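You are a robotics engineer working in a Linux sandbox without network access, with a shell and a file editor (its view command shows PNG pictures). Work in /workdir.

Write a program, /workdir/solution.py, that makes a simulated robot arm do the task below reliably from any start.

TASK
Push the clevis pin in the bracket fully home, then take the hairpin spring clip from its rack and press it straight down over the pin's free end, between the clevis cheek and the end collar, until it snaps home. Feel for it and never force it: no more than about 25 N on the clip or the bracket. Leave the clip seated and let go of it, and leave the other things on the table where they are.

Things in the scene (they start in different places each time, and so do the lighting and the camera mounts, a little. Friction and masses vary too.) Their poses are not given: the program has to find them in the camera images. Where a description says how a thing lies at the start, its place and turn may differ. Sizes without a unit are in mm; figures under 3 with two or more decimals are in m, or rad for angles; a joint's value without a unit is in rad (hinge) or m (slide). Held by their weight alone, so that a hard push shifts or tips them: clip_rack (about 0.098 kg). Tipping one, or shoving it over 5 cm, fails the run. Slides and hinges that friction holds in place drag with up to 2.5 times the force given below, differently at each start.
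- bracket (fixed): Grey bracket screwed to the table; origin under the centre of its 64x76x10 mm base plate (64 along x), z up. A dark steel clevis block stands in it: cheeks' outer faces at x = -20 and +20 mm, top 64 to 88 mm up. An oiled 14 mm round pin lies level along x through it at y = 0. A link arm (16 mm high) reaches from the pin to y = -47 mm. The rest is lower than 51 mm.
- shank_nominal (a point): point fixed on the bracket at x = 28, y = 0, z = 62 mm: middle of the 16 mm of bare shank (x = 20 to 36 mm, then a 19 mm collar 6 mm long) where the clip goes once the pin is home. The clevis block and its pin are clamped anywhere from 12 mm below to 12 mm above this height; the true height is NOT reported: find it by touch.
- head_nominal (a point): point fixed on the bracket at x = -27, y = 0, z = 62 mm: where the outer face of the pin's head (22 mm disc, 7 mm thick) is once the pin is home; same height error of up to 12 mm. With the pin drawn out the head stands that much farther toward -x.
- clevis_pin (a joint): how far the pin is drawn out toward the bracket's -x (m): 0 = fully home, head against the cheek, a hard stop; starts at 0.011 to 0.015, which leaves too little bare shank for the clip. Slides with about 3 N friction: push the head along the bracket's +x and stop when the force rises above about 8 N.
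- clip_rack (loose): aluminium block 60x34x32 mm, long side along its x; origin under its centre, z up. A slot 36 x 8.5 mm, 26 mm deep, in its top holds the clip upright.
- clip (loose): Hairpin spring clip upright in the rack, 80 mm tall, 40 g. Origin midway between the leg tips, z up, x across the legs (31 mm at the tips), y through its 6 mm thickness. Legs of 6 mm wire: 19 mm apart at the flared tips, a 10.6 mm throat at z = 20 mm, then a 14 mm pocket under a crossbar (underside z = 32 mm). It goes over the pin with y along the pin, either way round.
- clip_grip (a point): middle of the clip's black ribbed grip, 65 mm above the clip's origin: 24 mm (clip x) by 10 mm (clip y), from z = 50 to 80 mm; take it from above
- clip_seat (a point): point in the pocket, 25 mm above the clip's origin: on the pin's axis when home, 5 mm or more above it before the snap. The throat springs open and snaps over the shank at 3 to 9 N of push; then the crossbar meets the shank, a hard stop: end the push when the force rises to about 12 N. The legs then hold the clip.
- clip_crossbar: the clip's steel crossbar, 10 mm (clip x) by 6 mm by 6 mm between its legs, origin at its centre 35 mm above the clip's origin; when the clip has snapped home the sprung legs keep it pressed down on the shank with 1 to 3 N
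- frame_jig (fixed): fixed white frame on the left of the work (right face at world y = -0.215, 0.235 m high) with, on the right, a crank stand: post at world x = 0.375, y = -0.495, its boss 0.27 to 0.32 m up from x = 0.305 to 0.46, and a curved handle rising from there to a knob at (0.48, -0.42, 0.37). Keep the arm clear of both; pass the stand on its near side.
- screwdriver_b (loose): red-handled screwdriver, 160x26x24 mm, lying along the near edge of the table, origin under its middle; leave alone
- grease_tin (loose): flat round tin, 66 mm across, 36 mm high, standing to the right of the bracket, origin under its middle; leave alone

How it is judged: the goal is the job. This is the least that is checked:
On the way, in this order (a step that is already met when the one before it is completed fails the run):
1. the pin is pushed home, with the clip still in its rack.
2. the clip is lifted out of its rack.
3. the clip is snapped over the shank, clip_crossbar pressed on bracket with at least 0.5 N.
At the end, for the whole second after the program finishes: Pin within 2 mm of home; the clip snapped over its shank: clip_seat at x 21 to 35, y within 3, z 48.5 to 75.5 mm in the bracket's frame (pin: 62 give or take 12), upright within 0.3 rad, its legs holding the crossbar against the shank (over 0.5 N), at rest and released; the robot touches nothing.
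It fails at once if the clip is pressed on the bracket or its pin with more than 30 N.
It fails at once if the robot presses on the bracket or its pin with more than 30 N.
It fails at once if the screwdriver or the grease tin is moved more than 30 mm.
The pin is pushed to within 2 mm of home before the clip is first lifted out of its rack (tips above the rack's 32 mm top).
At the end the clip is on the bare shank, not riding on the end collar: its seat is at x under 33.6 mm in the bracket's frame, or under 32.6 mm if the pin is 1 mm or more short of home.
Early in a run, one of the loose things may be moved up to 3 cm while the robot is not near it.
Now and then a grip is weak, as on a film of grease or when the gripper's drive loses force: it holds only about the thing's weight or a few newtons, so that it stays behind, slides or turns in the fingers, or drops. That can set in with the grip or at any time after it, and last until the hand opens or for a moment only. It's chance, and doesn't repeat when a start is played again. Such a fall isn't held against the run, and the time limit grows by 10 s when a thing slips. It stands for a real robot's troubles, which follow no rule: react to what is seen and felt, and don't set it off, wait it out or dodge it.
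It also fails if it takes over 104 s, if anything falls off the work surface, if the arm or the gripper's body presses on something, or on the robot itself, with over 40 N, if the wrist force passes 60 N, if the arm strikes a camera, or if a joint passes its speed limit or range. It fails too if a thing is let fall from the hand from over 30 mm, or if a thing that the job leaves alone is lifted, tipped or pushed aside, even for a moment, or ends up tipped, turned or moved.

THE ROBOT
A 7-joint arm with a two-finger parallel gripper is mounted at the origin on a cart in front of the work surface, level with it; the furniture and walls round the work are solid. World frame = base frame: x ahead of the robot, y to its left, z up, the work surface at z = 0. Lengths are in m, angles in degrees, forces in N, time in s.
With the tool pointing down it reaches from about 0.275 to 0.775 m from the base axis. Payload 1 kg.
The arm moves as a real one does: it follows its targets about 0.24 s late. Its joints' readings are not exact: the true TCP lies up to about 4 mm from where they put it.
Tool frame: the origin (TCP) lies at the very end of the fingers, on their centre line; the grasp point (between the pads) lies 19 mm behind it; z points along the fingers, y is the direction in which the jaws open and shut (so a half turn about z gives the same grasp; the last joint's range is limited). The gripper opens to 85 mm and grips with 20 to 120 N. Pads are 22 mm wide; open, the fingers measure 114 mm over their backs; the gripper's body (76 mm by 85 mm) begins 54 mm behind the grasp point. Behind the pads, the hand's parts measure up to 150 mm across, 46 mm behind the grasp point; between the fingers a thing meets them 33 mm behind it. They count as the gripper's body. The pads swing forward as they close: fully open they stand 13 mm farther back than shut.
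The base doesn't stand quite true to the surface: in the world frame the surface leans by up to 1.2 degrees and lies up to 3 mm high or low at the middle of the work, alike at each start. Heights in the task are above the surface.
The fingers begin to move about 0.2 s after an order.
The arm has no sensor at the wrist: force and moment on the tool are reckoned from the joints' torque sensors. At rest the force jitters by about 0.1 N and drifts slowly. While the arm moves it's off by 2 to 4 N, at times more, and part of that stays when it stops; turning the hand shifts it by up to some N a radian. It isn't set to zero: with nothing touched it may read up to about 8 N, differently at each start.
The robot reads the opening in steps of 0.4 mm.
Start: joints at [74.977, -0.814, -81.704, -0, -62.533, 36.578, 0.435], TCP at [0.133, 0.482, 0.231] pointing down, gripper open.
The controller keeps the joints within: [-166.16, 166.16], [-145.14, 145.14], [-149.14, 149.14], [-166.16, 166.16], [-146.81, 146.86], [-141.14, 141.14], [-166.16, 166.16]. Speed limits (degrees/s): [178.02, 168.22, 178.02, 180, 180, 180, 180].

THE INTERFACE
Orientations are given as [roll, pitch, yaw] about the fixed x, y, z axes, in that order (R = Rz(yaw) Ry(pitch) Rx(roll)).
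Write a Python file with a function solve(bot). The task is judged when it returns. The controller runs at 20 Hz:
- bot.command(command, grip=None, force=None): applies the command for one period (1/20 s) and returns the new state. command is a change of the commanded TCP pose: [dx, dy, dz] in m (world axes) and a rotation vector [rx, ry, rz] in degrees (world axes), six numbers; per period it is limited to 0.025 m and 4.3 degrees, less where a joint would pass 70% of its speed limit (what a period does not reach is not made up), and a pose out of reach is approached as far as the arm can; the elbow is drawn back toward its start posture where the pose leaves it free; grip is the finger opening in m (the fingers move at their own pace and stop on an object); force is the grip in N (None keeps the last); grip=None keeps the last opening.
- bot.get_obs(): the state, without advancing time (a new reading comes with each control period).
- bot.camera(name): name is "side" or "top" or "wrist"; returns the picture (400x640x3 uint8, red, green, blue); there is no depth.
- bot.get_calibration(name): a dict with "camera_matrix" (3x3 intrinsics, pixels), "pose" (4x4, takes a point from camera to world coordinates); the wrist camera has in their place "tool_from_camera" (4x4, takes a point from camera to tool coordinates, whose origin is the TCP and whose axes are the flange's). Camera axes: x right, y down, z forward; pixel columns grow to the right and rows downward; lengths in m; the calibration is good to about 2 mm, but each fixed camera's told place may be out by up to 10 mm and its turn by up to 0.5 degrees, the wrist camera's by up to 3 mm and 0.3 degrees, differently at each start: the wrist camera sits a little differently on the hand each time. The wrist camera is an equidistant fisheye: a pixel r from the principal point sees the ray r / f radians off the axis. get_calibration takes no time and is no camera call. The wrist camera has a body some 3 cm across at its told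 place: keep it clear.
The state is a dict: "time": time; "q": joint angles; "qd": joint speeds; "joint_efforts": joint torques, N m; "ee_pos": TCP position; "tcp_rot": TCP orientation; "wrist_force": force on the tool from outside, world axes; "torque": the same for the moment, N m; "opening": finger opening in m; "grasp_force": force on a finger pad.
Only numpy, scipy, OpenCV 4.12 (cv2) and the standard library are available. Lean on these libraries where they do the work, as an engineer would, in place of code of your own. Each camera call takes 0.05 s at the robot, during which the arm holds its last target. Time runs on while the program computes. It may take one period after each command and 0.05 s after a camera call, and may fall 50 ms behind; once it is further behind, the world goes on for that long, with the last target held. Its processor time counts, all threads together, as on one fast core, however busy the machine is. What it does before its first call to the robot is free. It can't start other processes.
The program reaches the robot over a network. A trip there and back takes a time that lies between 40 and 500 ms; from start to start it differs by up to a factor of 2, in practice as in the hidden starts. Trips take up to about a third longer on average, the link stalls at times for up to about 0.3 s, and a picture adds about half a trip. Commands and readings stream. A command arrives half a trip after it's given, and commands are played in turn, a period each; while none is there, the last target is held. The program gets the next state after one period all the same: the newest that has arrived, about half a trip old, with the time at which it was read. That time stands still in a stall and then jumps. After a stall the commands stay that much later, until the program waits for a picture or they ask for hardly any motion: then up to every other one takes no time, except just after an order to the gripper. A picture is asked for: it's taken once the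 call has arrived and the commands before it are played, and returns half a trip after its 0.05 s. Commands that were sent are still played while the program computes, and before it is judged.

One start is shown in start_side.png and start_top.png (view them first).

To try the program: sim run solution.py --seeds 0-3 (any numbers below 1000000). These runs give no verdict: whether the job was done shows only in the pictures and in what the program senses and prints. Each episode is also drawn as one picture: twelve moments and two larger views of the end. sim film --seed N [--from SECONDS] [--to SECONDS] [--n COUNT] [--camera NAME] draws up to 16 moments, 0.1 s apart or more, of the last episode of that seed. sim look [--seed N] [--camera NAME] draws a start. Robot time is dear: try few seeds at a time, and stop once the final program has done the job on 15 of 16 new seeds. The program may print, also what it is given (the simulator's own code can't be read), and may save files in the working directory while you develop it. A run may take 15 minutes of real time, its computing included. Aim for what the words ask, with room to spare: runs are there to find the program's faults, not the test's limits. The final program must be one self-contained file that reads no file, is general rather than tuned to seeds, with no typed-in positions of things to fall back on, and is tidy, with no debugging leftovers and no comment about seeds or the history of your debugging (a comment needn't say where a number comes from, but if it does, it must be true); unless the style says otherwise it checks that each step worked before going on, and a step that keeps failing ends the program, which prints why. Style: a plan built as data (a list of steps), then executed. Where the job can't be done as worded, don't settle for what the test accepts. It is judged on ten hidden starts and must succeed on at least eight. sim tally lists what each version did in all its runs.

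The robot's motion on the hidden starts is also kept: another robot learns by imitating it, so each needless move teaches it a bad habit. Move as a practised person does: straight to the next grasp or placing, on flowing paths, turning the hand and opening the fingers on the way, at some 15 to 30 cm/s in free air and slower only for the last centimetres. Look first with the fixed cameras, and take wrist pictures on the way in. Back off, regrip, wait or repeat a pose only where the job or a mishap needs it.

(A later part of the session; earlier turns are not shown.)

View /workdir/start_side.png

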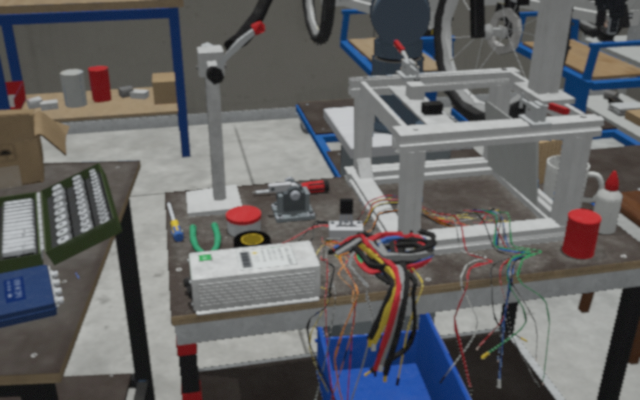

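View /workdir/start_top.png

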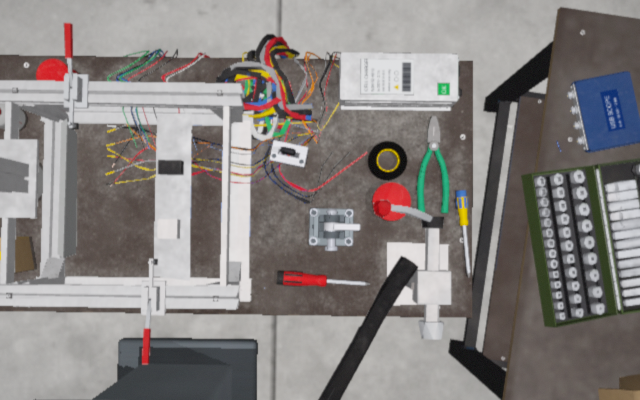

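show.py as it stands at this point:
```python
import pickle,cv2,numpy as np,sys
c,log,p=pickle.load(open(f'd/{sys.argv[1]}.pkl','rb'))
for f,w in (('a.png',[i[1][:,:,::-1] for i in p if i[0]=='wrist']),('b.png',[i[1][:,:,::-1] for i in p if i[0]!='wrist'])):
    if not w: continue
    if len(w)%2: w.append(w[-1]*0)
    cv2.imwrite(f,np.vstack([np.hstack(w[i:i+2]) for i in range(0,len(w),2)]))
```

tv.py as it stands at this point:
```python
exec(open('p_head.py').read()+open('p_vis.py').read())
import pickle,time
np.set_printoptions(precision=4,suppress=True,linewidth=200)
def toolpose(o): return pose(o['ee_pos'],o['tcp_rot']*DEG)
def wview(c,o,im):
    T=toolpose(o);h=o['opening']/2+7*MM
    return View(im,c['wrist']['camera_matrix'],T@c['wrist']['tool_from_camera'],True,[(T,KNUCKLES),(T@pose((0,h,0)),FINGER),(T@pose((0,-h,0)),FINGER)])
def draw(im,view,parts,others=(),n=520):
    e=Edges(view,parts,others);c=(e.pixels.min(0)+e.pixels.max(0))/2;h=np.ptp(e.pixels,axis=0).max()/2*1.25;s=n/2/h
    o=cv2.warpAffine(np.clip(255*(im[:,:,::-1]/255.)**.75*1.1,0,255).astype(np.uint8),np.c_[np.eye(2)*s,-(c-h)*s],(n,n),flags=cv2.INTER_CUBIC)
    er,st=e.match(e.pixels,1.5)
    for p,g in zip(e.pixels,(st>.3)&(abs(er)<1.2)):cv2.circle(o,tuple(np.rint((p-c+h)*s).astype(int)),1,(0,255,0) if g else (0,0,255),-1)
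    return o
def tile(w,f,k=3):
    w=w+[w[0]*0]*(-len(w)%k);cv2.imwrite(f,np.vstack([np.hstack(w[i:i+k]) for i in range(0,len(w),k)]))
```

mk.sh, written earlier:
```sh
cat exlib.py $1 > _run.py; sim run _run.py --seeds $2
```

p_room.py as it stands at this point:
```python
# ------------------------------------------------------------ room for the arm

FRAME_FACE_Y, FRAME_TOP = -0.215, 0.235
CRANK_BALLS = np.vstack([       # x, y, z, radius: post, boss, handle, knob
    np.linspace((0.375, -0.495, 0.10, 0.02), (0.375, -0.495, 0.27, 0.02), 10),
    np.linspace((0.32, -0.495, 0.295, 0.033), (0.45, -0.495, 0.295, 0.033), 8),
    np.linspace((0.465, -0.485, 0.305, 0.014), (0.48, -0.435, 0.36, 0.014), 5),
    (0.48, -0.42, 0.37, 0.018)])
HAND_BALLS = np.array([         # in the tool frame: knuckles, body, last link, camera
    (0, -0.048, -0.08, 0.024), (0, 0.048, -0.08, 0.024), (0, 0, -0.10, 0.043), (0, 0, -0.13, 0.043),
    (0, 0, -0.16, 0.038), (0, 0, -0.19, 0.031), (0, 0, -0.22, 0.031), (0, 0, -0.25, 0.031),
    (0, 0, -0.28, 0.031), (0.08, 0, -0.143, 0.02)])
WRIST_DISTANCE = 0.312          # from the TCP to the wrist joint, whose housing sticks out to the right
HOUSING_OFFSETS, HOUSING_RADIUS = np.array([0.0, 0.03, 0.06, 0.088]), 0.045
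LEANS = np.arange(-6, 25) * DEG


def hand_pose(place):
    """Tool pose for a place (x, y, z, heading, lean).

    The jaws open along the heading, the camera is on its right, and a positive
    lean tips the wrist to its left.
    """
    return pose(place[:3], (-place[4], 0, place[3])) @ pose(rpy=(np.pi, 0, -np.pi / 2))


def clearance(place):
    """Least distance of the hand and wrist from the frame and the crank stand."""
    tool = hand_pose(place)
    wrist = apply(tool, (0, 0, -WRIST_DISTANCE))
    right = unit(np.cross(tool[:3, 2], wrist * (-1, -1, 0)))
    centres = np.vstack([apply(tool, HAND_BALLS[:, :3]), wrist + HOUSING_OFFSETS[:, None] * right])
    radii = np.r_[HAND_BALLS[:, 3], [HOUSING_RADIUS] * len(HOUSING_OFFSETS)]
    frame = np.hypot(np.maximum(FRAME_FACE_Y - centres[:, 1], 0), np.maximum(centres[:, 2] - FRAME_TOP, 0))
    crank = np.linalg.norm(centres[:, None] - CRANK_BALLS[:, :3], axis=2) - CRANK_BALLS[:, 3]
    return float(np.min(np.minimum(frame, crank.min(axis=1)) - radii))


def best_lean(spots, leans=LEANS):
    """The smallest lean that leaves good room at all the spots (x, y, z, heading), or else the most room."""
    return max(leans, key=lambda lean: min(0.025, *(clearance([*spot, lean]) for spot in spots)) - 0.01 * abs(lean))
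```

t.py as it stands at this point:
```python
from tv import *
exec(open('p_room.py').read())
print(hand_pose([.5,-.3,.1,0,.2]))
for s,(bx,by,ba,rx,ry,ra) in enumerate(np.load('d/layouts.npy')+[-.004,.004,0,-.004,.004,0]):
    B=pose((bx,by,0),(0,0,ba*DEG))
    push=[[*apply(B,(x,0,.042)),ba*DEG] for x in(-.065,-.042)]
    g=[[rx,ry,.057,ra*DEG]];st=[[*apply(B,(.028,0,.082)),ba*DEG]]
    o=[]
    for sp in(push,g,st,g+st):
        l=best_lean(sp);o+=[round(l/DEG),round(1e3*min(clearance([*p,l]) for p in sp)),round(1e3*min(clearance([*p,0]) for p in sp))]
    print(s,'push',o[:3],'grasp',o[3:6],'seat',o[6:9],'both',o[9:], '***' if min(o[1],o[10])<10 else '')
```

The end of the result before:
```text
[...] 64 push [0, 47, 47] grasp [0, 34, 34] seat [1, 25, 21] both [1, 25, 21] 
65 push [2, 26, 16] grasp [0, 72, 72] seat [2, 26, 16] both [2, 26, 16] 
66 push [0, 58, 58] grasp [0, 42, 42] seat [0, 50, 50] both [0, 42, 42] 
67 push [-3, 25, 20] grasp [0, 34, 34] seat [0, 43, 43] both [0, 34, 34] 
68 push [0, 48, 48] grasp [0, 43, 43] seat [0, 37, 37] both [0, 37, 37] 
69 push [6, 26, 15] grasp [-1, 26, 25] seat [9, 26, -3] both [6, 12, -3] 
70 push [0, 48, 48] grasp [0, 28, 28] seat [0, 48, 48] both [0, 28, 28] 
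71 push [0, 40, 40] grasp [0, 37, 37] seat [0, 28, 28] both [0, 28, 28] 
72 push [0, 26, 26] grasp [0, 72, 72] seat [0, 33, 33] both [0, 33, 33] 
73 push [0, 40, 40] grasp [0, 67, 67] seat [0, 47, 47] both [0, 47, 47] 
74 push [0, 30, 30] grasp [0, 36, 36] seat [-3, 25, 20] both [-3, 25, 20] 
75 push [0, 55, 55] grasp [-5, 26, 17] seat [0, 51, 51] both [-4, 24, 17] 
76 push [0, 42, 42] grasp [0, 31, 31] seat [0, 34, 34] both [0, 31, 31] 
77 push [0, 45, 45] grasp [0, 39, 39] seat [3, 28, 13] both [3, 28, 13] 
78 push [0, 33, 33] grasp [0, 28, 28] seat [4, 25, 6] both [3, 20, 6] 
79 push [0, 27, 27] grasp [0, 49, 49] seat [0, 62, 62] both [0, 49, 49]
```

```bash
cd /workdir; sed -i 's/wrist \* (-1, -1, 0)/wrist * (1, 1, 0)/' p_room.py; python3 t.py
```

```text
[[ 0.     -1.     -0.      0.5   ]
 [-0.9801 -0.     -0.1987 -0.3   ]
 [ 0.1987  0.     -0.9801  0.1   ]
 [ 0.      0.      0.      1.    ]]
0 push [0, 32, 32] grasp [0, 28, 28] seat [5, 26, 17] both [3, 21, 17] 
1 push [0, 50, 50] grasp [8, 27, -11] seat [1, 25, 22] both [8, 23, -11] 
2 push [0, 35, 35] grasp [5, 26, 11] seat [15, 29, -22] both [12, 13, -22] 
3 push [11, 27, -27] grasp [16, 27, -27] seat [0, 44, 44] both [14, 17, -27] 
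4 push [12, 27, 11] grasp [0, 33, 33] seat [16, 30, -39] both [16, 30, -39] 
5 push [0, 52, 52] grasp [11, 27, -29] seat [0, 46, 46] both [10, 23, -29] 
6 push [11, 25, -26] grasp [5, 22, 0] seat [0, 45, 45] both [5, 22, 0] 
7 push [0, 27, 27] grasp [0, 34, 34] seat [13, 27, -19] both [13, 27, -19] 
8 push [0, 41, 41] grasp [1, 12, 7] seat [1, 26, 23] both [1, 12, 7] 
9 push [0, 36, 36] grasp [7, 27, 5] seat [10, 25, -1] both [10, 25, -1] 
10 push [2, 27, 18] grasp [3, 18, 9] seat [21, 26, -10] both [10, 5, -10] ***
11 push [0, 27, 27] grasp [9, 26, -5] seat [12, 27, -7] both [12, 27, -7] 
12 push [0, 30, 30] grasp [-5, 25, 17] seat [10, 28, -3] both [4, 8, -3] ***
13 push [0, 22, 22] grasp [0, 31, 31] seat [6, 24, -8] both [5, 19, -8] 
14 push [0, 31, 31] grasp [10, 26, -1] seat [10, 30, -18] both [10, 26, -18] 
15 push [1, 25, 22] grasp [17, 27, -13] seat [13, 27, -29] both [17, 27, -29] 
16 push [0, 31, 31] grasp [-4, 27, 20] seat [0, 27, 27] both [-2, 23, 20] 
17 push [7, 21, -12] grasp [15, 28, -19] seat [0, 38, 38] both [14, 21, -19] 
18 push [9, 26, 8] grasp [-3, 25, 21] seat [12, 26, -33] both [12, 26, -33] 
19 push [1, 27, 22] grasp [6, 26, 12] seat [11, 26, -6] both [11, 26, -6] 
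20 push [0, 37, 37] grasp [-2, 26, 21] seat [11, 28, -14] both [14, 24, -14] 
21 push [12, 24, -32] grasp [11, 28, 2] seat [7, 26, 0] both [11, 28, 0] 
22 push [-2, 25, 22] grasp [12, 30, -35] seat [0, 20, 20] both [7, 3, -35] ***
23 push [4, 21, 10] grasp [0, 33, 33] seat [8, 30, -13] both [6, 19, -13] 
24 push [0, 36, 36] grasp [3, 20, 10] seat [18, 27, -10] both [11, 2, -10] ***
25 push [0, 41, 41] grasp [0, 47, 47] seat [9, 28, -12] both [9, 28, -12] 
26 push [2, 25, 16] grasp [15, 25, -46] seat [21, 28, -15] both [20, 24, -46] 
27 push [0, 40, 40] grasp [10, 27, -14] seat [12, 25, -10] both [12, 25, -14] 
28 push [12, 29, -10] grasp [0, 48, 48] seat [11, 29, -21] both [10, 24, -21] 
29 push [0, 44, 44] grasp [0, 50, 50] seat [1, 27, 25] both [1, 27, 25] 
30 push [0, 32, 32] grasp [3, 26, 14] seat [16, 28, -24] both [13, 13, -24] 
31 push [6, 22, 0] grasp [0, 32, 32] seat [7, 29, -6] both [6, 19, -6] 
32 push [-1, 13, 12] grasp [-4, 26, 19] seat [4, 23, 4] both [2, 14, 4] 
33 push [0, 48, 48] grasp [0, 37, 37] seat [8, 26, 14] both [6, 23, 14] 
34 push [0, 35, 35] grasp [0, 47, 47] seat [12, 26, 5] both [12, 26, 5] 
35 push [0, 48, 48] grasp [11, 27, -31] seat [1, 26, 22] both [10, 17, -31] 
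36 push [10, 24, -16] grasp [0, 29, 29] seat [7, 26, -5] both [5, 16, -5] 
37 push [0, 25, 25] grasp [9, 26, -9] seat [12, 27, -28] both [12, 27, -28] 
38 push [7, 25, 10] grasp [0, 25, 25] seat [5, 25, 10] both [5, 25, 10] 
39 push [0, 34, 34] grasp [2, 23, 14] seat [15, 29, -25] both [10, 5, -25] ***
40 push [0, 41, 41] grasp [0, 36, 36] seat [0, 27, 27] both [0, 27, 27] 
41 push [0, 27, 27] grasp [5, 19, 1] seat [13, 27, -5] both [8, 13, -5] 
42 push [0, 29, 29] grasp [0, 36, 36] seat [15, 26, -1] both [9, 15, -1] 
43 push [0, 32, 32] grasp [1, 12, 11] seat [0, 34, 34] both [1, 12, 11] 
44 push [0, 41, 41] grasp [0, 47, 47] seat [8, 28, -4] both [8, 28, -4] 
45 push [0, 40, 40] grasp [0, 30, 30] seat [9, 29, -10] both [7, 20, -10] 
46 push [12, 28, -31] grasp [16, 25, -21] seat [0, 50, 50] both [16, 25, -21] 
47 push [6, 19, -10] grasp [21, 28, -54] seat [0, 28, 28] both [14, 1, -54] ***
48 push [5, 18, -4] grasp [11, 26, -27] seat [0, 47, 47] both [11, 26, -27] 
49 push [-1, 26, 24] grasp [8, 23, -15] seat [0, 33, 33] both [8, 23, -15] 
50 push [8, 27, 8] grasp [-4, 25, 18] seat [0, 25, 25] both [-1, 20, 18] 
51 push [0, 43, 43] grasp [12, 27, -31] seat [16, 26, -20] both [16, 26, -31] 
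52 push [10, 29, -22] grasp [9, 26, 1] seat [0, 40, 40] both [9, 26, 1] 
53 push [0, 50, 50] grasp [-3, 25, 20] seat [7, 27, -2] both [3, 11, -2] 
54 push [0, 37, 37] grasp [10, 25, -16] seat [9, 26, 5] both [10, 25, -16] 
55 push [2, 26, 19] grasp [16, 29, -53] seat [3, 27, 16] both [16, 29, -53] 
56 push [0, 29, 29] grasp [0, 32, 32] seat [0, 27, 27] both [0, 27, 27] 
57 push [-1, 26, 24] grasp [7, 26, 15] seat [0, 24, 24] both [3, 18, 15] 
58 push [0, 28, 28] grasp [19, 26, -51] seat [2, 26, 20] both [19, 26, -51] 
59 push [3, 25, 17] grasp [0, 37, 37] seat [16, 28, -33] both [15, 19, -33] 
60 push [0, 44, 44] grasp [10, 28, -25] seat [9, 26, 1] both [10, 28, -25] 
61 push [-2, 25, 22] grasp [-5, 21, 14] seat [2, 18, 11] both [1, 12, 11] 
62 push [0, 46, 46] grasp [0, 36, 36] seat [0, 28, 28] both [0, 28, 28] 
63 push [0, 26, 26] grasp [1, 11, 9] seat [19, 27, -5] both [4, 2, -5] ***
64 push [0, 47, 47] grasp [0, 34, 34] seat [15, 25, -10] both [11, 9, -10] ***
65 push [4, 27, 14] grasp [4, 28, 12] seat [16, 27, -30] both [16, 27, -30] 
66 push [0, 47, 47] grasp [8, 25, -15] seat [1, 28, 25] both [8, 25, -15] 
67 push [-3, 25, 20] grasp [5, 23, 7] seat [4, 26, 17] both [5, 23, 7] 
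68 push [0, 39, 39] grasp [5, 27, 10] seat [6, 26, 10] both [6, 26, 10] 
69 push [6, 26, 9] grasp [4, 16, 2] seat [14, 25, -3] both [6, 10, -3] 
70 push [0, 41, 41] grasp [0, 28, 28] seat [0, 26, 26] both [0, 26, 26] 
71 push [0, 40, 40] grasp [15, 25, -33] seat [14, 25, -20] both [15, 25, -33] 
72 push [10, 27, 6] grasp [15, 26, 8] seat [15, 29, -38] both [15, 26, -38] 
73 push [0, 40, 40] grasp [17, 27, -1] seat [10, 27, -13] both [15, 19, -13] 
74 push [5, 19, -1] grasp [6, 22, -8] seat [-3, 25, 20] both [4, 11, -8] 
75 push [0, 49, 49] grasp [-3, 22, 17] seat [6, 26, 5] both [2, 12, 5] 
76 push [0, 30, 30] grasp [0, 31, 31] seat [13, 27, -27] both [10, 9, -27] ***
77 push [0, 31, 31] grasp [6, 26, -3] seat [16, 28, -17] both [12, 12, -17] 
78 push [0, 25, 25] grasp [4, 19, -3] seat [15, 26, -5] both [8, 10, -5] 
79 push [3, 19, 4] grasp [12, 29, -33] seat [0, 60, 60] both [12, 29, -33]
```

```bash
cd /workdir; cat > e.py <<'E'
def solve(bot):
    x=X(bot,'ex5');c=x.c
    def G(pts,**k): x.go([[*p[:3],p[3]/DEG-90,*(-p[4]/DEG*np.array([np.cos(p[3]),np.sin(p[3])]))] for p in pts],**k)
    def look():
        x.pic();_,im,o=x.pics[-1];T=pose(o['ee_pos'],o['tcp_rot']*DEG);h=o['opening']/2+7*MM
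        return View(im,c['wrist']['camera_matrix'],T@c['wrist']['tool_from_camera'],True,[(T,KNUCKLES),(T@pose((0,h,0)),FINGER),(T@pose((0,-h,0)),FINGER)])
    x.go([[.185,.29,.34,35],[.23,.09,.385,-15],[.28,-.10,.365,-60],[.36,-.255,.30,-85],[.35,-.30,.2,-100],[.348,-.334,.125,-105]],grip=0.0,v=.3)
    v=look()
    p,s=refine(PADS,np.zeros(3),[View(x.pics[-1][1],c['wrist']['camera_matrix'],c['wrist']['tool_from_camera'],True)],reaches=(6,4,3,2,1.5,1.5));print('pads',p,s)
    c['wrist']['tool_from_camera'][1,3]-=p[1];v=look()
    b=search(BRACKET,varied(np.array([.41,-.35,0,0,0,-15*DEG,.062,.013]),p6=(-.008,0,.008)),v,.02);b,s=refine(BRACKET,b,[v]);print(b,s)
    P=BRACKET.parts(b)[1][0];ax=P[:3,0]
    G([[*apply(P,(-.064,0,-.014)),b[5],0]],v=.1);x.hold(10)
    def creep(d,n,fast,lim):
        f0=None;p0=x.cur[:3].copy()
        for k in range(n):
            o=x.step(x.cur+[*(d*(.00025 if k<fast else .0001)),0,0,0])
            if k==15:f0=o['wrist_force']
            if k>15 and -(o['wrist_force']-f0)@d>lim:break
        x.hold(20)
    print('k',len(x.log));creep(ax,260,65,11);print('k',len(x.log));look()
    G([[*apply(P,(-.05,0,.0)),b[5],0],[*apply(P,(-.04,0,.05)),b[5],0],[.5,-.3,.14,0,0],[.589,-.285,.125,14*DEG,0]],grip=0)
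    x.hold(10,grip=.035);v=look()
    r=search(STOCKED_RACK,varied(np.array([.589,-.285,.003,0,0,104*DEG,0,0])),v,.04);r,s=refine(STOCKED_RACK,r,[v]);print(r,s)
    C=STOCKED_RACK.parts(r)[1][0]
    G([[*apply(C,(0,0,.051)),r[5]-np.pi/2,3*DEG]],v=.1);x.hold(10);print('k',len(x.log));x.hold(20,grip=0,force=25);look()
    G([[*apply(C,(0,0,.10)),r[5]-np.pi/2,3*DEG],[.53,-.32,.16,0,3*DEG],[*apply(P,(.028,0,.051+.022)),b[5],3*DEG]],v=.15);x.pic(('side',));look()
    print('k',len(x.log));creep(-UP,420,110,13);print('k',len(x.log));x.pic(('side',));look()
    x.hold(15,grip=.03);G([[*apply(P,(.028,0,.085)),b[5],3*DEG]],v=.1);x.pic(('side',));look()
E
cat p_head.py p_vis.py e.py > e2.py; sh mk.sh e2.py 0; python3 show.py ex5
```

View /workdir/a.png

```text
seed 0: ran (56.04 s, 0.17 s of it while the program computed)
  peaks (forces smoothed over 0.04 s; joint_speed as a share of its limit): {'wrist_N': 20.55, 'joint_speed': 0.32}
  printed:
    6.52 [   0.348   -0.334    0.125 -105.       0.       0.   ] [ 0.3482 -0.3337  0.1257] [-179.9799   -0.0067 -104.9969] [-43.3  -1.3 -94.7   0.  -60.2  26.4  61.7] [ 0.9 -4.7 -5.1]
    pads [-0.0011  0.0011 -0.0001] 0.42995169082125606
    7.72 [   0.348   -0.334    0.125 -105.       0.       0.   ] [ 0.3483 -0.3339  0.1255] [-179.9595   -0.0183 -104.9992] [-43.3  -1.3 -94.7   0.  -60.2  26.4  61.7] [ 1.1 -4.5 -5.3]
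    [ 0.4093 -0.3506  0.0011  0.0059 -0.0016 -0.2621  0.068   0.0115] 0.8291571753986332
    k 172
    k 346
    19.5 [   0.3716   -0.3409    0.055  -105.0184    0.        0.    ] [ 0.369  -0.3396  0.0553] [ 179.595     0.0924 -105.0495] [-42.1   6.1 -96.   -0.1 -55.1  23.2  63. ] [-13.5  -3.1  -1.3]
    23.61 [  0.589  -0.285   0.125 -76.      0.      0.   ] [ 0.5892 -0.2847  0.1257] [-179.9954   -0.0034  -75.9986] [-25.5  28.  -63.3   0.  -47.8  41.   50.5] [ 1.8 -4.7 -5.3]
    [ 0.5898 -0.285   0.0062 -0.0074 -0.0012  1.8183 -0.0001 -0.0094] 0.9342560553633218
    k 466
    27.57 [  0.589   -0.2854   0.0632 -75.8178  -2.9086  -0.735 ] [ 0.5894 -0.2852  0.0637] [-179.9311   -3.0509  -75.8178] [-24.   28.8 -69.6  -2.4 -46.   33.7  52.2] [ 3.2 -5.8  3.2]
    31.42 [   0.4359   -0.3586    0.1421 -105.0184   -2.8975    0.7774] [ 0.436  -0.3582  0.1427] [ 179.9909   -2.9932 -105.0093] [-36.9  10.8 -80.8  -2.8 -55.2  32.1  68.2] [ 1.9 -5.3 -3.4]
    32.61 [   0.4359   -0.3586    0.1421 -105.0184   -2.8975    0.7774] [ 0.4358 -0.3582  0.1427] [ 179.9829   -2.9892 -105.0179] [-37.   10.8 -80.8  -2.8 -55.2  32.1  68.2] [ 1.8 -5.4 -3.3]
    k 580
    k 884
    49.05 [   0.4359   -0.3586    0.0972 -105.0184   -2.8975    0.7774] [ 0.4365 -0.3586  0.1003] [-179.919    -3.0401 -105.0092] [-37.   12.5 -84.   -2.8 -53.3  29.   68.4] [-3.6 -6.8 15.3]
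    50.27 [   0.4359   -0.3586    0.0972 -105.0184   -2.8975    0.7774] [ 0.4365 -0.3586  0.1003] [-179.9189   -3.0405 -105.0088] [-37.   12.5 -84.   -2.8 -53.3  29.   68.4] [-3.6 -6.9 15.4]
    53.3 [   0.4359   -0.3587    0.1541 -105.0184   -2.8975    0.7774] [ 0.436  -0.3584  0.1547] [ 179.9849   -3.0206 -104.9972] [-36.9  10.3 -79.9  -2.8 -55.5  33.2  68.1] [ 1.4 -6.3 -7.3]
    54.59 [   0.4359   -0.3587    0.1541 -105.0184   -2.8975    0.7774] [ 0.436  -0.3583  0.1547] [-179.999    -2.9872 -105.0208] [-37.   10.3 -79.9  -2.8 -55.5  33.2  68.1] [ 0.8 -6.1 -6.8]
seed 0 drawn, picture: /workdir/pics/film_7_0.png
1 run
```

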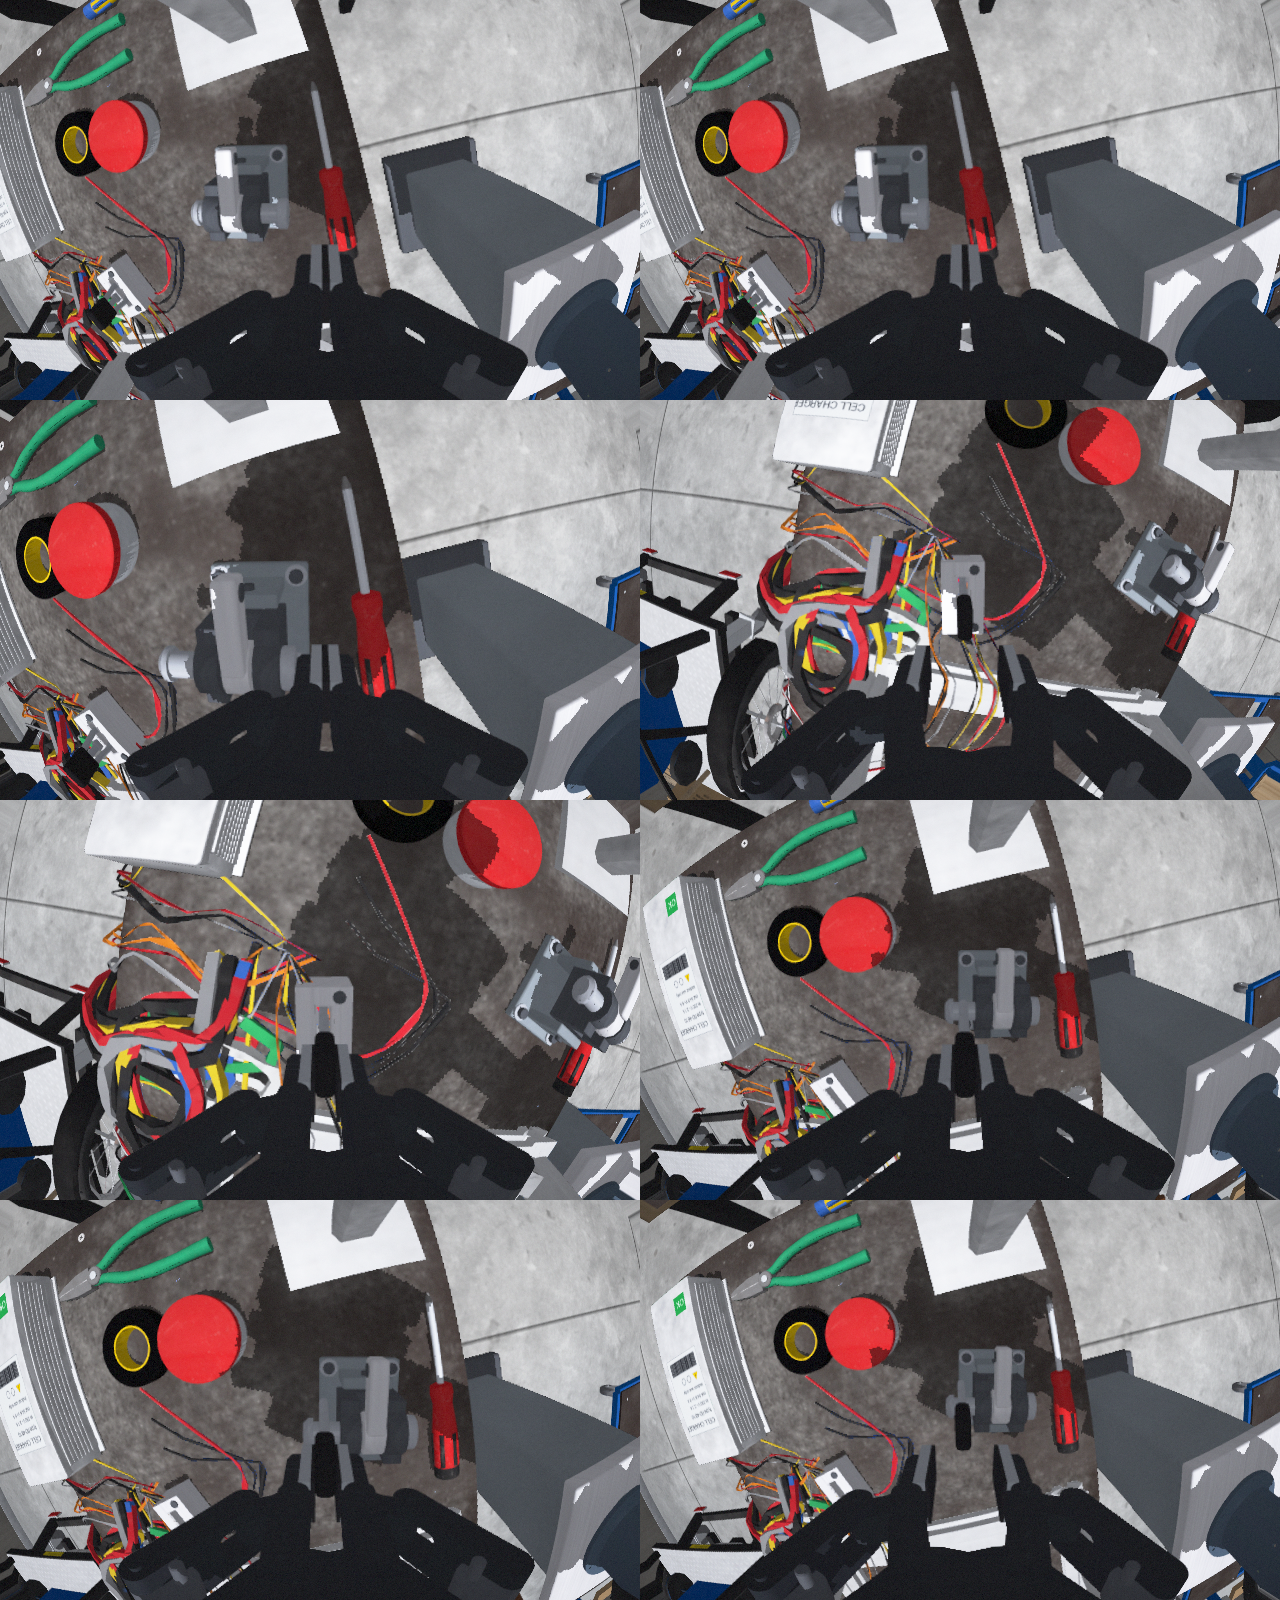

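```bash
cd /workdir; cat > t.py <<'E'
from tv import *
c,log,p=pickle.load(open('d/ex5.pkl','rb'))
b=np.array([0.4093,-0.3506,0.0011,0.0059,-0.0016,-0.2621,0.068,0.0115]);P=BRACKET.parts(b)[1][0];I=np.linalg.inv(P)
for a,e,st in((172,360,4),(466,500,2),(580,900,5)):
  for cur,o in log[a:e:st]:print(round(o['time'],2),(apply(I,cur[:3])*1e3).round(1),(apply(I,o['ee_pos'])*1e3).round(1),(o['wrist_force']@P[:3,:3]).round(1),round(o['opening']*1e3,1),round(o['grasp_force'],1))
  print()
W=[(c,o,im) for n,im,o in p if n=='wrist']
tile([cv2.resize(np.clip(W[i][2][140:320,235:415,::-1]*1.6,0,255).astype(np.uint8),(520,520),interpolation=cv2.INTER_CUBIC) for i in(2,4,5,6,7)]+[cv2.resize(im[110:230,240:360,::-1],(520,520),interpolation=cv2.INTER_CUBIC) for n,im,o in p if n=='side'],'a.png')
E
python3 t.py
```

View /workdir/a.png

```text
9.63 [-63.7  -0.  -14. ] [-64.    0.4 -11.8] [ 1.5 -5.8 -4.4] 0.0 0.0
9.84 [-62.7  -0.  -14. ] [-63.8   0.2 -12.8] [ 2.  -6.6 -3.9] 0.0 0.0
10.05 [-61.7  -0.  -14. ] [-63.8   0.2 -13.2] [ 1.6 -6.9 -3.6] 0.0 0.0
10.22 [-60.7  -0.  -14. ] [-63.8   0.2 -13.8] [ 2.  -6.9 -3.7] 0.0 0.0
10.45 [-59.7  -0.  -14. ] [-63.9   0.3 -15. ] [ 2.  -6.4 -3.6] 0.0 0.0
10.63 [-58.7  -0.  -14. ] [-63.2  -0.1 -15.2] [ 2.1 -6.3 -3.8] 0.0 0.0
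10.84 [-57.7  -0.  -14. ] [-60.9  -0.2 -13.8] [ 1.2 -5.9 -3.5] 0.0 0.0
11.03 [-56.7  -0.  -14. ] [-59.8   0.2 -13.6] [ 1.1 -5.8 -4.5] 0.0 0.0
11.24 [-55.7  -0.  -14. ] [-58.6   0.3 -13.5] [ 0.4 -6.3 -5.2] 0.0 0.0
11.45 [-54.7  -0.  -14. ] [-57.6   0.3 -13.4] [-0.1 -6.2 -5.4] 0.0 0.0
11.62 [-53.7  -0.  -14. ] [-56.7   0.3 -13.4] [-0.2 -5.8 -5.3] 0.0 0.0
11.83 [-52.7  -0.  -14. ] [-55.7   0.3 -13.4] [ 0.4 -5.7 -5.5] 0.0 0.0
12.05 [-51.7  -0.  -14. ] [-54.6   0.3 -13.4] [ 0.8 -5.8 -5.9] 0.0 0.0
12.25 [-50.7  -0.  -14. ] [-53.6   0.3 -13.4] [ 0.6 -5.3 -5.8] 0.0 0.0
12.43 [-49.7  -0.  -14. ] [-53.1   0.5 -13.5] [-1.6 -5.7 -5.2] -0.0 0.9
12.64 [-48.7  -0.  -14. ] [-52.5   0.6 -13.6] [-2.8 -4.7 -4.5] -0.0 1.7
12.83 [-47.7  -0.  -14. ] [-51.1   0.6 -13.6] [-2.2 -3.7 -5.1] -0.0 1.7
12.96 [-47.3  -0.  -14. ] [-50.4   0.6 -13.6] [-2.1 -3.8 -5.2] -0.0 1.7
13.22 [-46.9  -0.  -14. ] [-48.9   0.4 -13.5] [-1.9 -3.9 -5.5] -0.0 1.7
13.43 [-46.5  -0.  -14. ] [-47.8   0.3 -13.5] [-3.1 -4.4 -5.6] -0.0 1.7
13.62 [-46.1  -0.  -14. ] [-47.3   0.3 -13.4] [-3.  -4.7 -5.8] -0.0 1.6
13.85 [-45.7  -0.  -14. ] [-46.8   0.3 -13.4] [-2.9 -4.5 -5.8] -0.0 1.6
14.02 [-45.3  -0.  -14. ] [-46.4   0.3 -13.4] [-3.2 -4.4 -5.8] -0.0 1.7
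14.25 [-44.9  -0.  -14. ] [-45.9   0.3 -13.4] [-3.5 -4.4 -5.5] -0.0 1.6
14.44 [-44.5  -0.  -14. ] [-45.5   0.3 -13.4] [-3.4 -4.7 -5.5] -0.0 1.6
14.64 [-44.1  -0.  -14. ] [-45.1   0.3 -13.4] [-3.4 -5.  -5.7] -0.0 1.6
14.8 [-43.7  -0.  -14. ] [-44.8   0.3 -13.4] [-3.4 -4.9 -5.8] -0.0 1.6
15.04 [-43.3  -0.  -14. ] [-44.3   0.3 -13.4] [-3.4 -4.9 -5.6] -0.0 1.7
15.2 [-42.9  -0.  -14. ] [-44.    0.3 -13.4] [-3.5 -5.3 -5.2] -0.0 1.6
15.43 [-42.5  -0.  -14. ] [-43.6   0.3 -13.4] [-3.4 -5.4 -5.3] -0.0 1.7
15.64 [-42.1  -0.  -14. ] [-43.2   0.3 -13.4] [-3.1 -5.5 -5.5] -0.0 1.7
15.8 [-41.7  -0.  -14. ] [-42.9   0.3 -13.4] [-3.1 -5.2 -5.6] -0.0 1.7
16.05 [-41.3  -0.  -14. ] [-42.3   0.3 -13.4] [-3.5 -4.9 -5.3] -0.0 1.7
16.2 [-40.9  -0.  -14. ] [-42.    0.3 -13.4] [-3.4 -4.9 -5.3] -0.0 1.7
16.4 [-40.5  -0.  -14. ] [-41.8   0.3 -13.4] [-4.8 -5.6 -4.6] -0.0 2.1
16.64 [-40.1  -0.  -14. ] [-41.8   0.3 -13.4] [-6.2 -5.4 -3.6] -0.0 2.9
16.84 [-39.7  -0.  -14. ] [-41.7   0.3 -13.4] [-7.1 -5.4 -3. ] -0.0 3.4
17.05 [-39.3  -0.  -14. ] [-41.7   0.4 -13.5] [-8.2 -5.7 -2.4] -0.0 4.0
17.23 [-38.9  -0.  -14. ] [-41.7   0.4 -13.5] [-9.  -5.9 -2.1] -0.0 4.4
17.4 [-38.8  -0.  -14. ] [-41.7   0.4 -13.6] [-9.8 -6.3 -1.9] -0.0 4.8
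17.65 [-38.8  -0.  -14. ] [-41.7   0.5 -13.7] [-11.   -7.   -2.1] -0.0 5.4
17.85 [-38.8  -0.  -14. ] [-41.7   0.5 -13.7] [-11.8  -6.6  -1.7] -0.0 5.7
18.02 [-38.8  -0.  -14. ] [-41.7   0.5 -13.7] [-11.9  -6.7  -1.5] -0.0 5.8
18.24 [-38.8  -0.  -14. ] [-41.7   0.5 -13.7] [-12.   -6.6  -1.5] -0.0 5.8
18.38 [-38.8  -0.  -14. ] [-41.7   0.5 -13.7] [-12.1  -6.6  -1.4] -0.0 5.9
18.65 [-38.8  -0.  -14. ] [-41.7   0.5 -13.7] [-12.1  -6.6  -1.4] -0.0 5.9
18.82 [-38.8  -0.  -14. ] [-41.7   0.5 -13.7] [-12.2  -6.6  -1.3] -0.0 5.9

25.41 [156.7 109.9  -6.8] [156.5 110.4  -1.8] [ 4.5 -4.  -4.3] 34.8 0.0
25.5 [156.7 109.9  -6.8] [156.5 110.4  -3.9] [ 3.7 -4.1 -3.6] 34.8 0.0
25.59 [156.7 109.9  -6.8] [156.7 110.3  -4.8] [ 3.9 -4.5 -3.4] 34.8 0.0
25.69 [156.7 109.9  -6.8] [156.9 110.2  -5.3] [ 3.8 -4.5 -3. ] 34.8 0.0
25.78 [156.7 109.9  -6.8] [156.9 110.2  -5.6] [ 3.6 -4.4 -2.5] 34.8 0.0
25.78 [156.7 109.9  -6.8] [156.9 110.2  -5.6] [ 3.6 -4.4 -2.5] 34.8 0.0
25.98 [156.7 109.9  -6.8] [157.  110.2  -5.9] [ 3.6 -4.5 -2.4] 24.1 0.0
26.06 [156.7 109.9  -6.8] [157.  110.2  -6. ] [ 3.6 -4.5 -2.2] 12.9 0.0
26.16 [156.7 109.9  -6.8] [157.1 110.2  -6. ] [ 3.5 -4.7 -1.6] 9.3 29.4
26.26 [156.7 109.9  -6.8] [157.1 110.2  -6. ] [ 3.4 -4.7 -1.7] 9.3 29.4
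26.35 [156.7 109.9  -6.8] [157.2 110.2  -6. ] [ 3.4 -4.7 -1.8] 9.3 29.4
26.5 [156.7 109.9  -6.8] [157.3 110.1  -6. ] [ 3.1 -4.9 -1.7] 9.3 29.4
26.6 [156.7 109.9  -6.8] [157.3 110.1  -6. ] [ 3.  -5.  -1.9] 9.3 29.4
26.68 [156.7 109.9  -6.8] [157.4 110.1  -6.1] [ 3.1 -5.   0.2] 9.3 29.7
26.8 [156.7 109.9  -6.8] [157.2 110.2  -6.2] [ 3.9 -4.9  2. ] 9.3 30.0
26.88 [156.7 109.9  -6.8] [157.2 110.2  -6.3] [ 4.2 -5.   2.3] 9.3 30.1
26.92 [156.7 109.9  -6.8] [157.2 110.2  -6.3] [ 4.4 -5.   2.4] 9.3 30.1

32.66 [28.  -0.  72.7] [27.8  0.4 73.5] [ 3.2 -4.8 -3.3] 9.3 29.3
32.92 [28.  -0.  71.5] [27.8  0.4 73.5] [ 3.  -4.8 -3.2] 9.3 29.3
33.16 [28.  -0.1 70.2] [28.   0.3 73.3] [ 2.9 -4.4 -3. ] 9.3 29.3
33.38 [28.  -0.1 69. ] [27.8  0.4 72.7] [ 3.2 -4.2 -2.8] 9.3 29.3
33.64 [28.  -0.1 67.7] [27.9  0.1 71.8] [ 2.6 -4.3 -3.5] 9.3 29.3
33.87 [28.  -0.1 66.5] [28.1  0.  71.1] [ 2.2 -4.5 -2.9] 9.3 29.3
34.17 [28.  -0.1 65.2] [28.3 -0.1 70.1] [ 2.2 -4.8 -2.9] 9.3 29.3
34.39 [28.  -0.1 64. ] [28.1  0.  67.9] [ 3.1 -5.2 -3.6] 9.3 29.3
34.66 [28.  -0.1 62.7] [28.   0.1 66.1] [ 2.7 -4.9 -2.1] 9.3 29.3
34.89 [28.  -0.1 61.5] [28.   0.1 65.2] [ 2.8 -5.1 -2.3] 9.3 29.3
35.12 [28.  -0.1 60.2] [28.   0.1 64.1] [ 3.  -4.9 -2.9] 9.3 29.3
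35.41 [28.  -0.1 59. ] [27.9  0.1 62.7] [ 2.7 -5.5 -3.2] 9.3 29.3
35.67 [28.  -0.1 57.7] [28.   0.1 61.4] [ 2.7 -5.8 -3.4] 9.3 29.3
35.92 [28.  -0.1 56.5] [28.   0.1 60.1] [ 1.7 -6.4 -2.9] 9.3 29.3
36.15 [28.  -0.1 55.2] [27.9 -0.1 59. ] [ 2.1 -5.9 -2.2] 9.3 29.3
36.41 [28.  -0.1 54. ] [27.9 -0.1 57.7] [ 1.9 -5.7 -2.9] 9.3 29.3
36.61 [28.  -0.2 52.7] [27.9 -0.1 56.7] [ 1.6 -5.4 -2.9] 9.3 29.3
36.91 [28.  -0.2 51.5] [27.9 -0.1 55.2] [ 1.9 -5.2 -2.7] 9.3 29.3
37.13 [28.  -0.2 50.2] [27.9 -0.1 54.1] [ 1.8 -5.4 -2.6] 9.3 29.3
37.38 [28.  -0.2 49. ] [27.9 -0.1 52.8] [ 2.3 -6.3 -2.6] 9.3 29.3
37.67 [28.  -0.2 47.7] [27.9 -0.1 51.4] [ 2.3 -6.6 -2.4] 9.3 29.3
37.91 [28.  -0.2 46.5] [28.   0.1 50.2] [ 2.1 -6.8 -2.2] 9.3 29.3
38.17 [28.  -0.2 45.4] [28.   0.1 48.9] [ 2.3 -7.  -2.8] 9.3 29.3
38.4 [28.  -0.2 44.9] [28.1  0.1 47.7] [ 3.1 -7.3 -2.4] 9.3 29.3
38.66 [28.  -0.2 44.4] [28.1  0.1 46.5] [ 2.7 -7.4 -2.7] 9.3 29.4
38.81 [28.  -0.2 43.9] [28.1  0.  45.9] [ 3.  -7.8 -2.7] 9.3 29.4
39.17 [28.  -0.2 43.4] [28.1  0.  45.1] [ 2.7 -7.3 -2.4] 9.3 29.4
39.42 [28.  -0.2 42.9] [28.1  0.1 44.6] [ 2.8 -7.7 -2.3] 9.3 29.4
39.67 [28.  -0.2 42.4] [28.1  0.  44.1] [ 2.4 -7.9 -1.8] 9.3 29.5
39.92 [28.  -0.2 41.9] [28.1  0.  43.6] [ 2.5 -7.8 -1.5] 9.3 29.5
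40.17 [28.  -0.2 41.4] [28.1  0.  43.1] [ 2.5 -8.1 -1.8] 9.3 29.5
40.38 [28.  -0.2 40.9] [28.1  0.  42.7] [ 2.5 -8.5 -1.6] 9.3 29.5
40.66 [28.  -0.2 40.4] [28.1  0.  42.1] [ 2.3 -8.1 -0.8] 9.3 29.6
40.9 [28.  -0.2 39.9] [28.   0.  41.7] [ 1.7 -8.2 -0.2] 9.3 29.6
41.14 [28.  -0.2 39.4] [28.1  0.  41.2] [ 1.8 -8.3  0.2] 9.3 29.7
41.4 [28.  -0.2 38.9] [28.1  0.  40.6] [ 2.  -8.5  0.5] 9.3 29.7
41.67 [28.  -0.2 38.4] [28.   0.  40.1] [ 1.6 -8.1  0.7] 9.3 29.8
41.89 [28.  -0.2 37.9] [28.   0.1 39.6] [ 1.8 -8.3  0.5] 9.3 29.9
42.15 [28.  -0.2 37.4] [28.   0.1 39.1] [ 2.1 -8.8  0.8] 9.3 29.9
42.36 [28.  -0.2 36.9] [27.9  0.1 38.6] [ 1.6 -9.6  0.1] 9.3 29.8
42.62 [28.  -0.2 36.4] [27.9  0.1 38. ] [  2.  -10.   -0.2] 9.3 29.7
42.9 [28.  -0.3 35.9] [27.8  0.1 37.3] [ 2.7 -9.7 -1.5] 9.3 29.6
43.17 [28.  -0.3 35.4] [27.7  0.2 36.6] [  2.9 -10.4  -2.4] 9.3 29.5
43.35 [28.  -0.3 34.9] [27.7  0.2 36.1] [ 2.6 -9.8 -3. ] 9.3 29.4
43.58 [28.  -0.3 34.4] [27.5  0.2 35.4] [  2.2 -10.6  -4. ] 9.3 29.3
43.88 [28.  -0.3 33.9] [27.5  0.3 34.6] [  2.1 -10.9  -5.8] 9.3 29.0
44.13 [27.9 -0.3 33.4] [27.3  0.3 34. ] [  2.5 -11.8  -6.2] 9.3 29.0
44.41 [27.9 -0.3 32.9] [27.3  0.3 33.5] [  1.6 -11.9  -6.2] 9.3 29.0
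44.62 [27.9 -0.3 32.4] [27.3  0.3 33. ] [  1.8 -12.2  -6.1] 9.3 29.0
44.87 [27.9 -0.3 31.9] [27.4  0.3 32.6] [  1.9 -11.8  -6. ] 9.3 29.0
45.17 [27.9 -0.3 31.4] [27.4  0.3 32.1] [  2.2 -11.8  -6. ] 9.3 29.1
45.33 [27.9 -0.3 30.9] [27.3  0.3 31.9] [  1.5 -11.4  -4.2] 9.3 29.4
45.56 [27.9 -0.3 30.4] [27.4  0.3 31.8] [  1.2 -11.3  -2. ] 9.3 29.7
45.88 [27.9 -0.3 29.9] [27.5  0.2 31.6] [  0.3 -10.6   1.5] 9.3 30.1
46.13 [27.9 -0.3 29.4] [27.9  0.1 31.6] [ 0.3 -9.7  3.5] 9.3 30.4
46.41 [27.9 -0.3 28.9] [27.9  0.1 31.4] [-0.5 -9.5  6.4] 9.3 30.9
46.63 [27.9 -0.3 28.4] [28.   0.1 31.4] [-0.2 -9.4  8.6] 9.3 31.3
46.91 [27.9 -0.3 28.1] [28.2  0.  31.3] [-1.4 -8.9 11.6] 9.3 31.7
47.1 [27.9 -0.3 28.1] [28.5 -0.1 31.2] [-1.1 -7.8 13.1] 9.3 31.8
47.39 [27.9 -0.3 28.1] [28.5 -0.1 31.1] [-1.7 -7.5 15.1] 9.3 32.1
47.66 [27.9 -0.3 28.1] [28.5 -0.1 31.1] [-1.8 -7.5 15.3] 9.3 32.2
47.92 [27.9 -0.3 28.1] [28.5 -0.1 31.1] [-1.7 -7.5 15.3] 9.3 32.2
48.08 [27.9 -0.3 28.1] [28.5 -0.1 31.1] [-1.7 -7.5 15.3] 9.3 32.2
48.39 [27.9 -0.3 28.1] [28.5 -0.1 31.1] [-1.7 -7.5 15.4] 9.3 32.2
```

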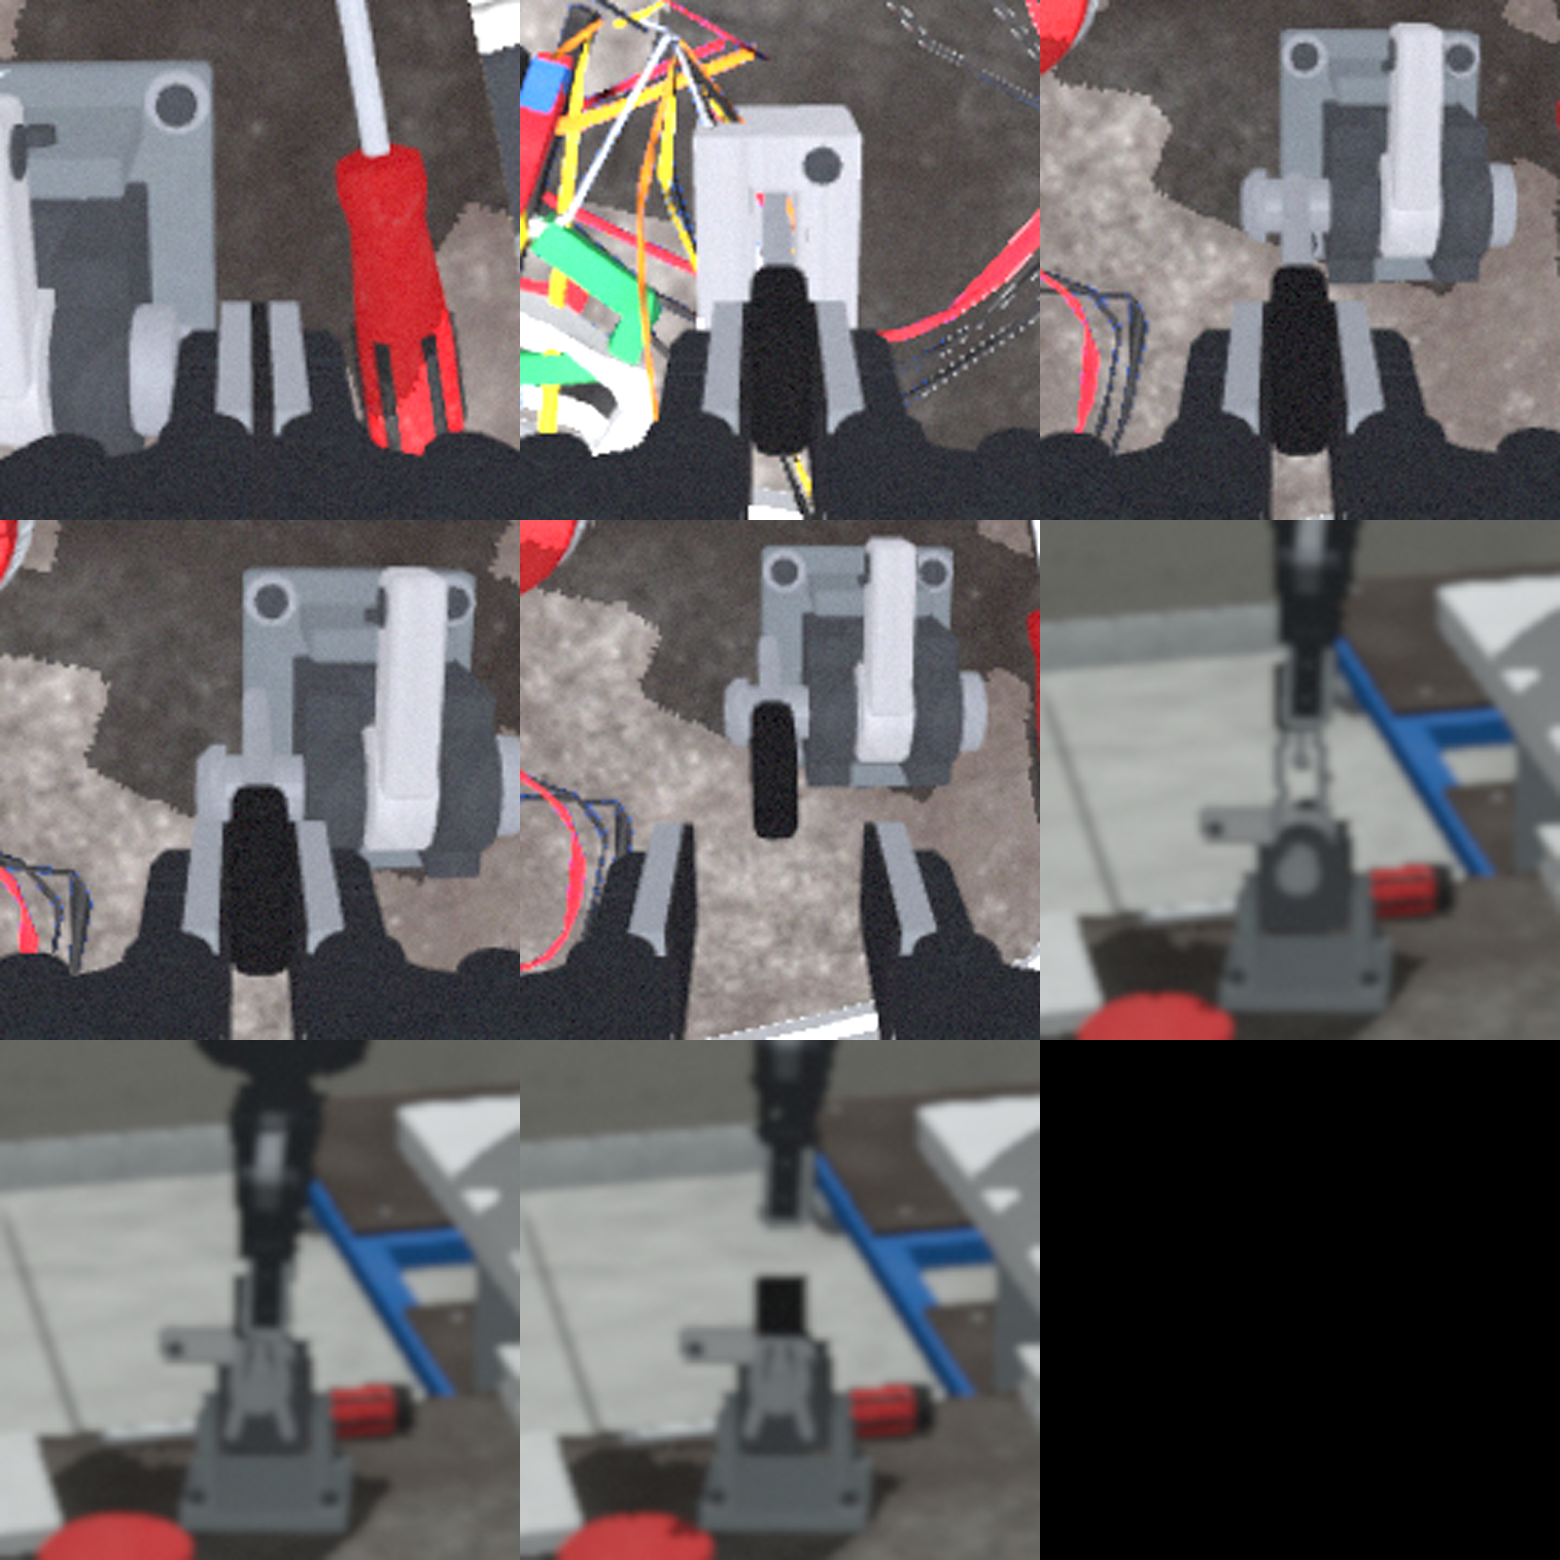

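```bash
cd /workdir; cat > t.py <<'E'
from tv import *
def fingerpts(op):
    prof=[(0,0),(6.5,0),(14.5,11),(14.5,36),(29,46),(31,52)]
    P=[]
    for a,b in zip(prof,prof[1:]):
        for t in np.linspace(0,1,8):
            y,z=np.add(a,t*np.subtract(b,a))
            for s in(1,-1):
                for w in np.linspace(-1,1,7):P.append((s*(op/2+y),w*(11 if z<10 else 14),z))
    return np.array(P)*MM
R=[]
for s,(bx,by,ba,rx,ry,ra) in enumerate(np.load('d/layouts.npy')):
    B=pose((bx,by,0),(0,0,ba*DEG));C=np.linalg.inv(pose((rx,ry,.006),(0,0,(ra+90)*DEG)))
    o=[]
    for op,xs,dz in((0,(-.061,-.0415),-.009),(78,(-.0075,.012),-.005),(85,(-.0045,.0155),-.005)):
        d=1
        for x in xs:
            p=apply(C@B,fingerpts(op)+(x,0,.05+dz));d=min(d,np.linalg.norm(np.maximum(np.abs(p-(0,0,.04))-(.012,.005,.04),0),axis=1).min())
        o.append(round(d*1e3))
    if min(o)<20:print(s,(apply(np.linalg.inv(B),(rx,ry,0))*1e3).round(),o)
E
python3 t.py
```

```text
3 [-106.  -36.    0.] [15, 28, 27]
6 [-96.  22.   0.] [1, 14, 14]
8 [100.  10.   0.] [103, 14, 8]
14 [ 98. -19.   0.] [102, 13, 7]
15 [ 92. -17.   0.] [95, 7, 3]
17 [-91. -36.   0.] [10, 15, 15]
18 [100.  -3.   0.] [101, 12, 6]
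21 [-86. -19.   0.] [0, 8, 8]
22 [ 89. -42.   0.] [99, 18, 16]
23 [98. 27.  0.] [103, 14, 8]
27 [110.  18.   0.] [116, 26, 19]
31 [89. 24.  0.] [94, 6, 2]
32 [93. 28.  0.] [100, 11, 6]
36 [82. 43.  0.] [93, 17, 16]
37 [ 94. -20.   0.] [97, 12, 7]
46 [-112.  -22.    0.] [14, 29, 29]
48 [-80. -31.   0.] [5, 7, 6]
51 [83. 35.  0.] [91, 9, 8]
58 [100. -30.   0.] [102, 14, 9]
60 [86. 21.  0.] [91, 5, 1]
71 [91.  2.  0.] [95, 7, 3]
72 [95. -3.  0.] [96, 8, 4]
74 [-116.    5.    0.] [19, 34, 34]
79 [-84. -40.   0.] [13, 17, 17]
```

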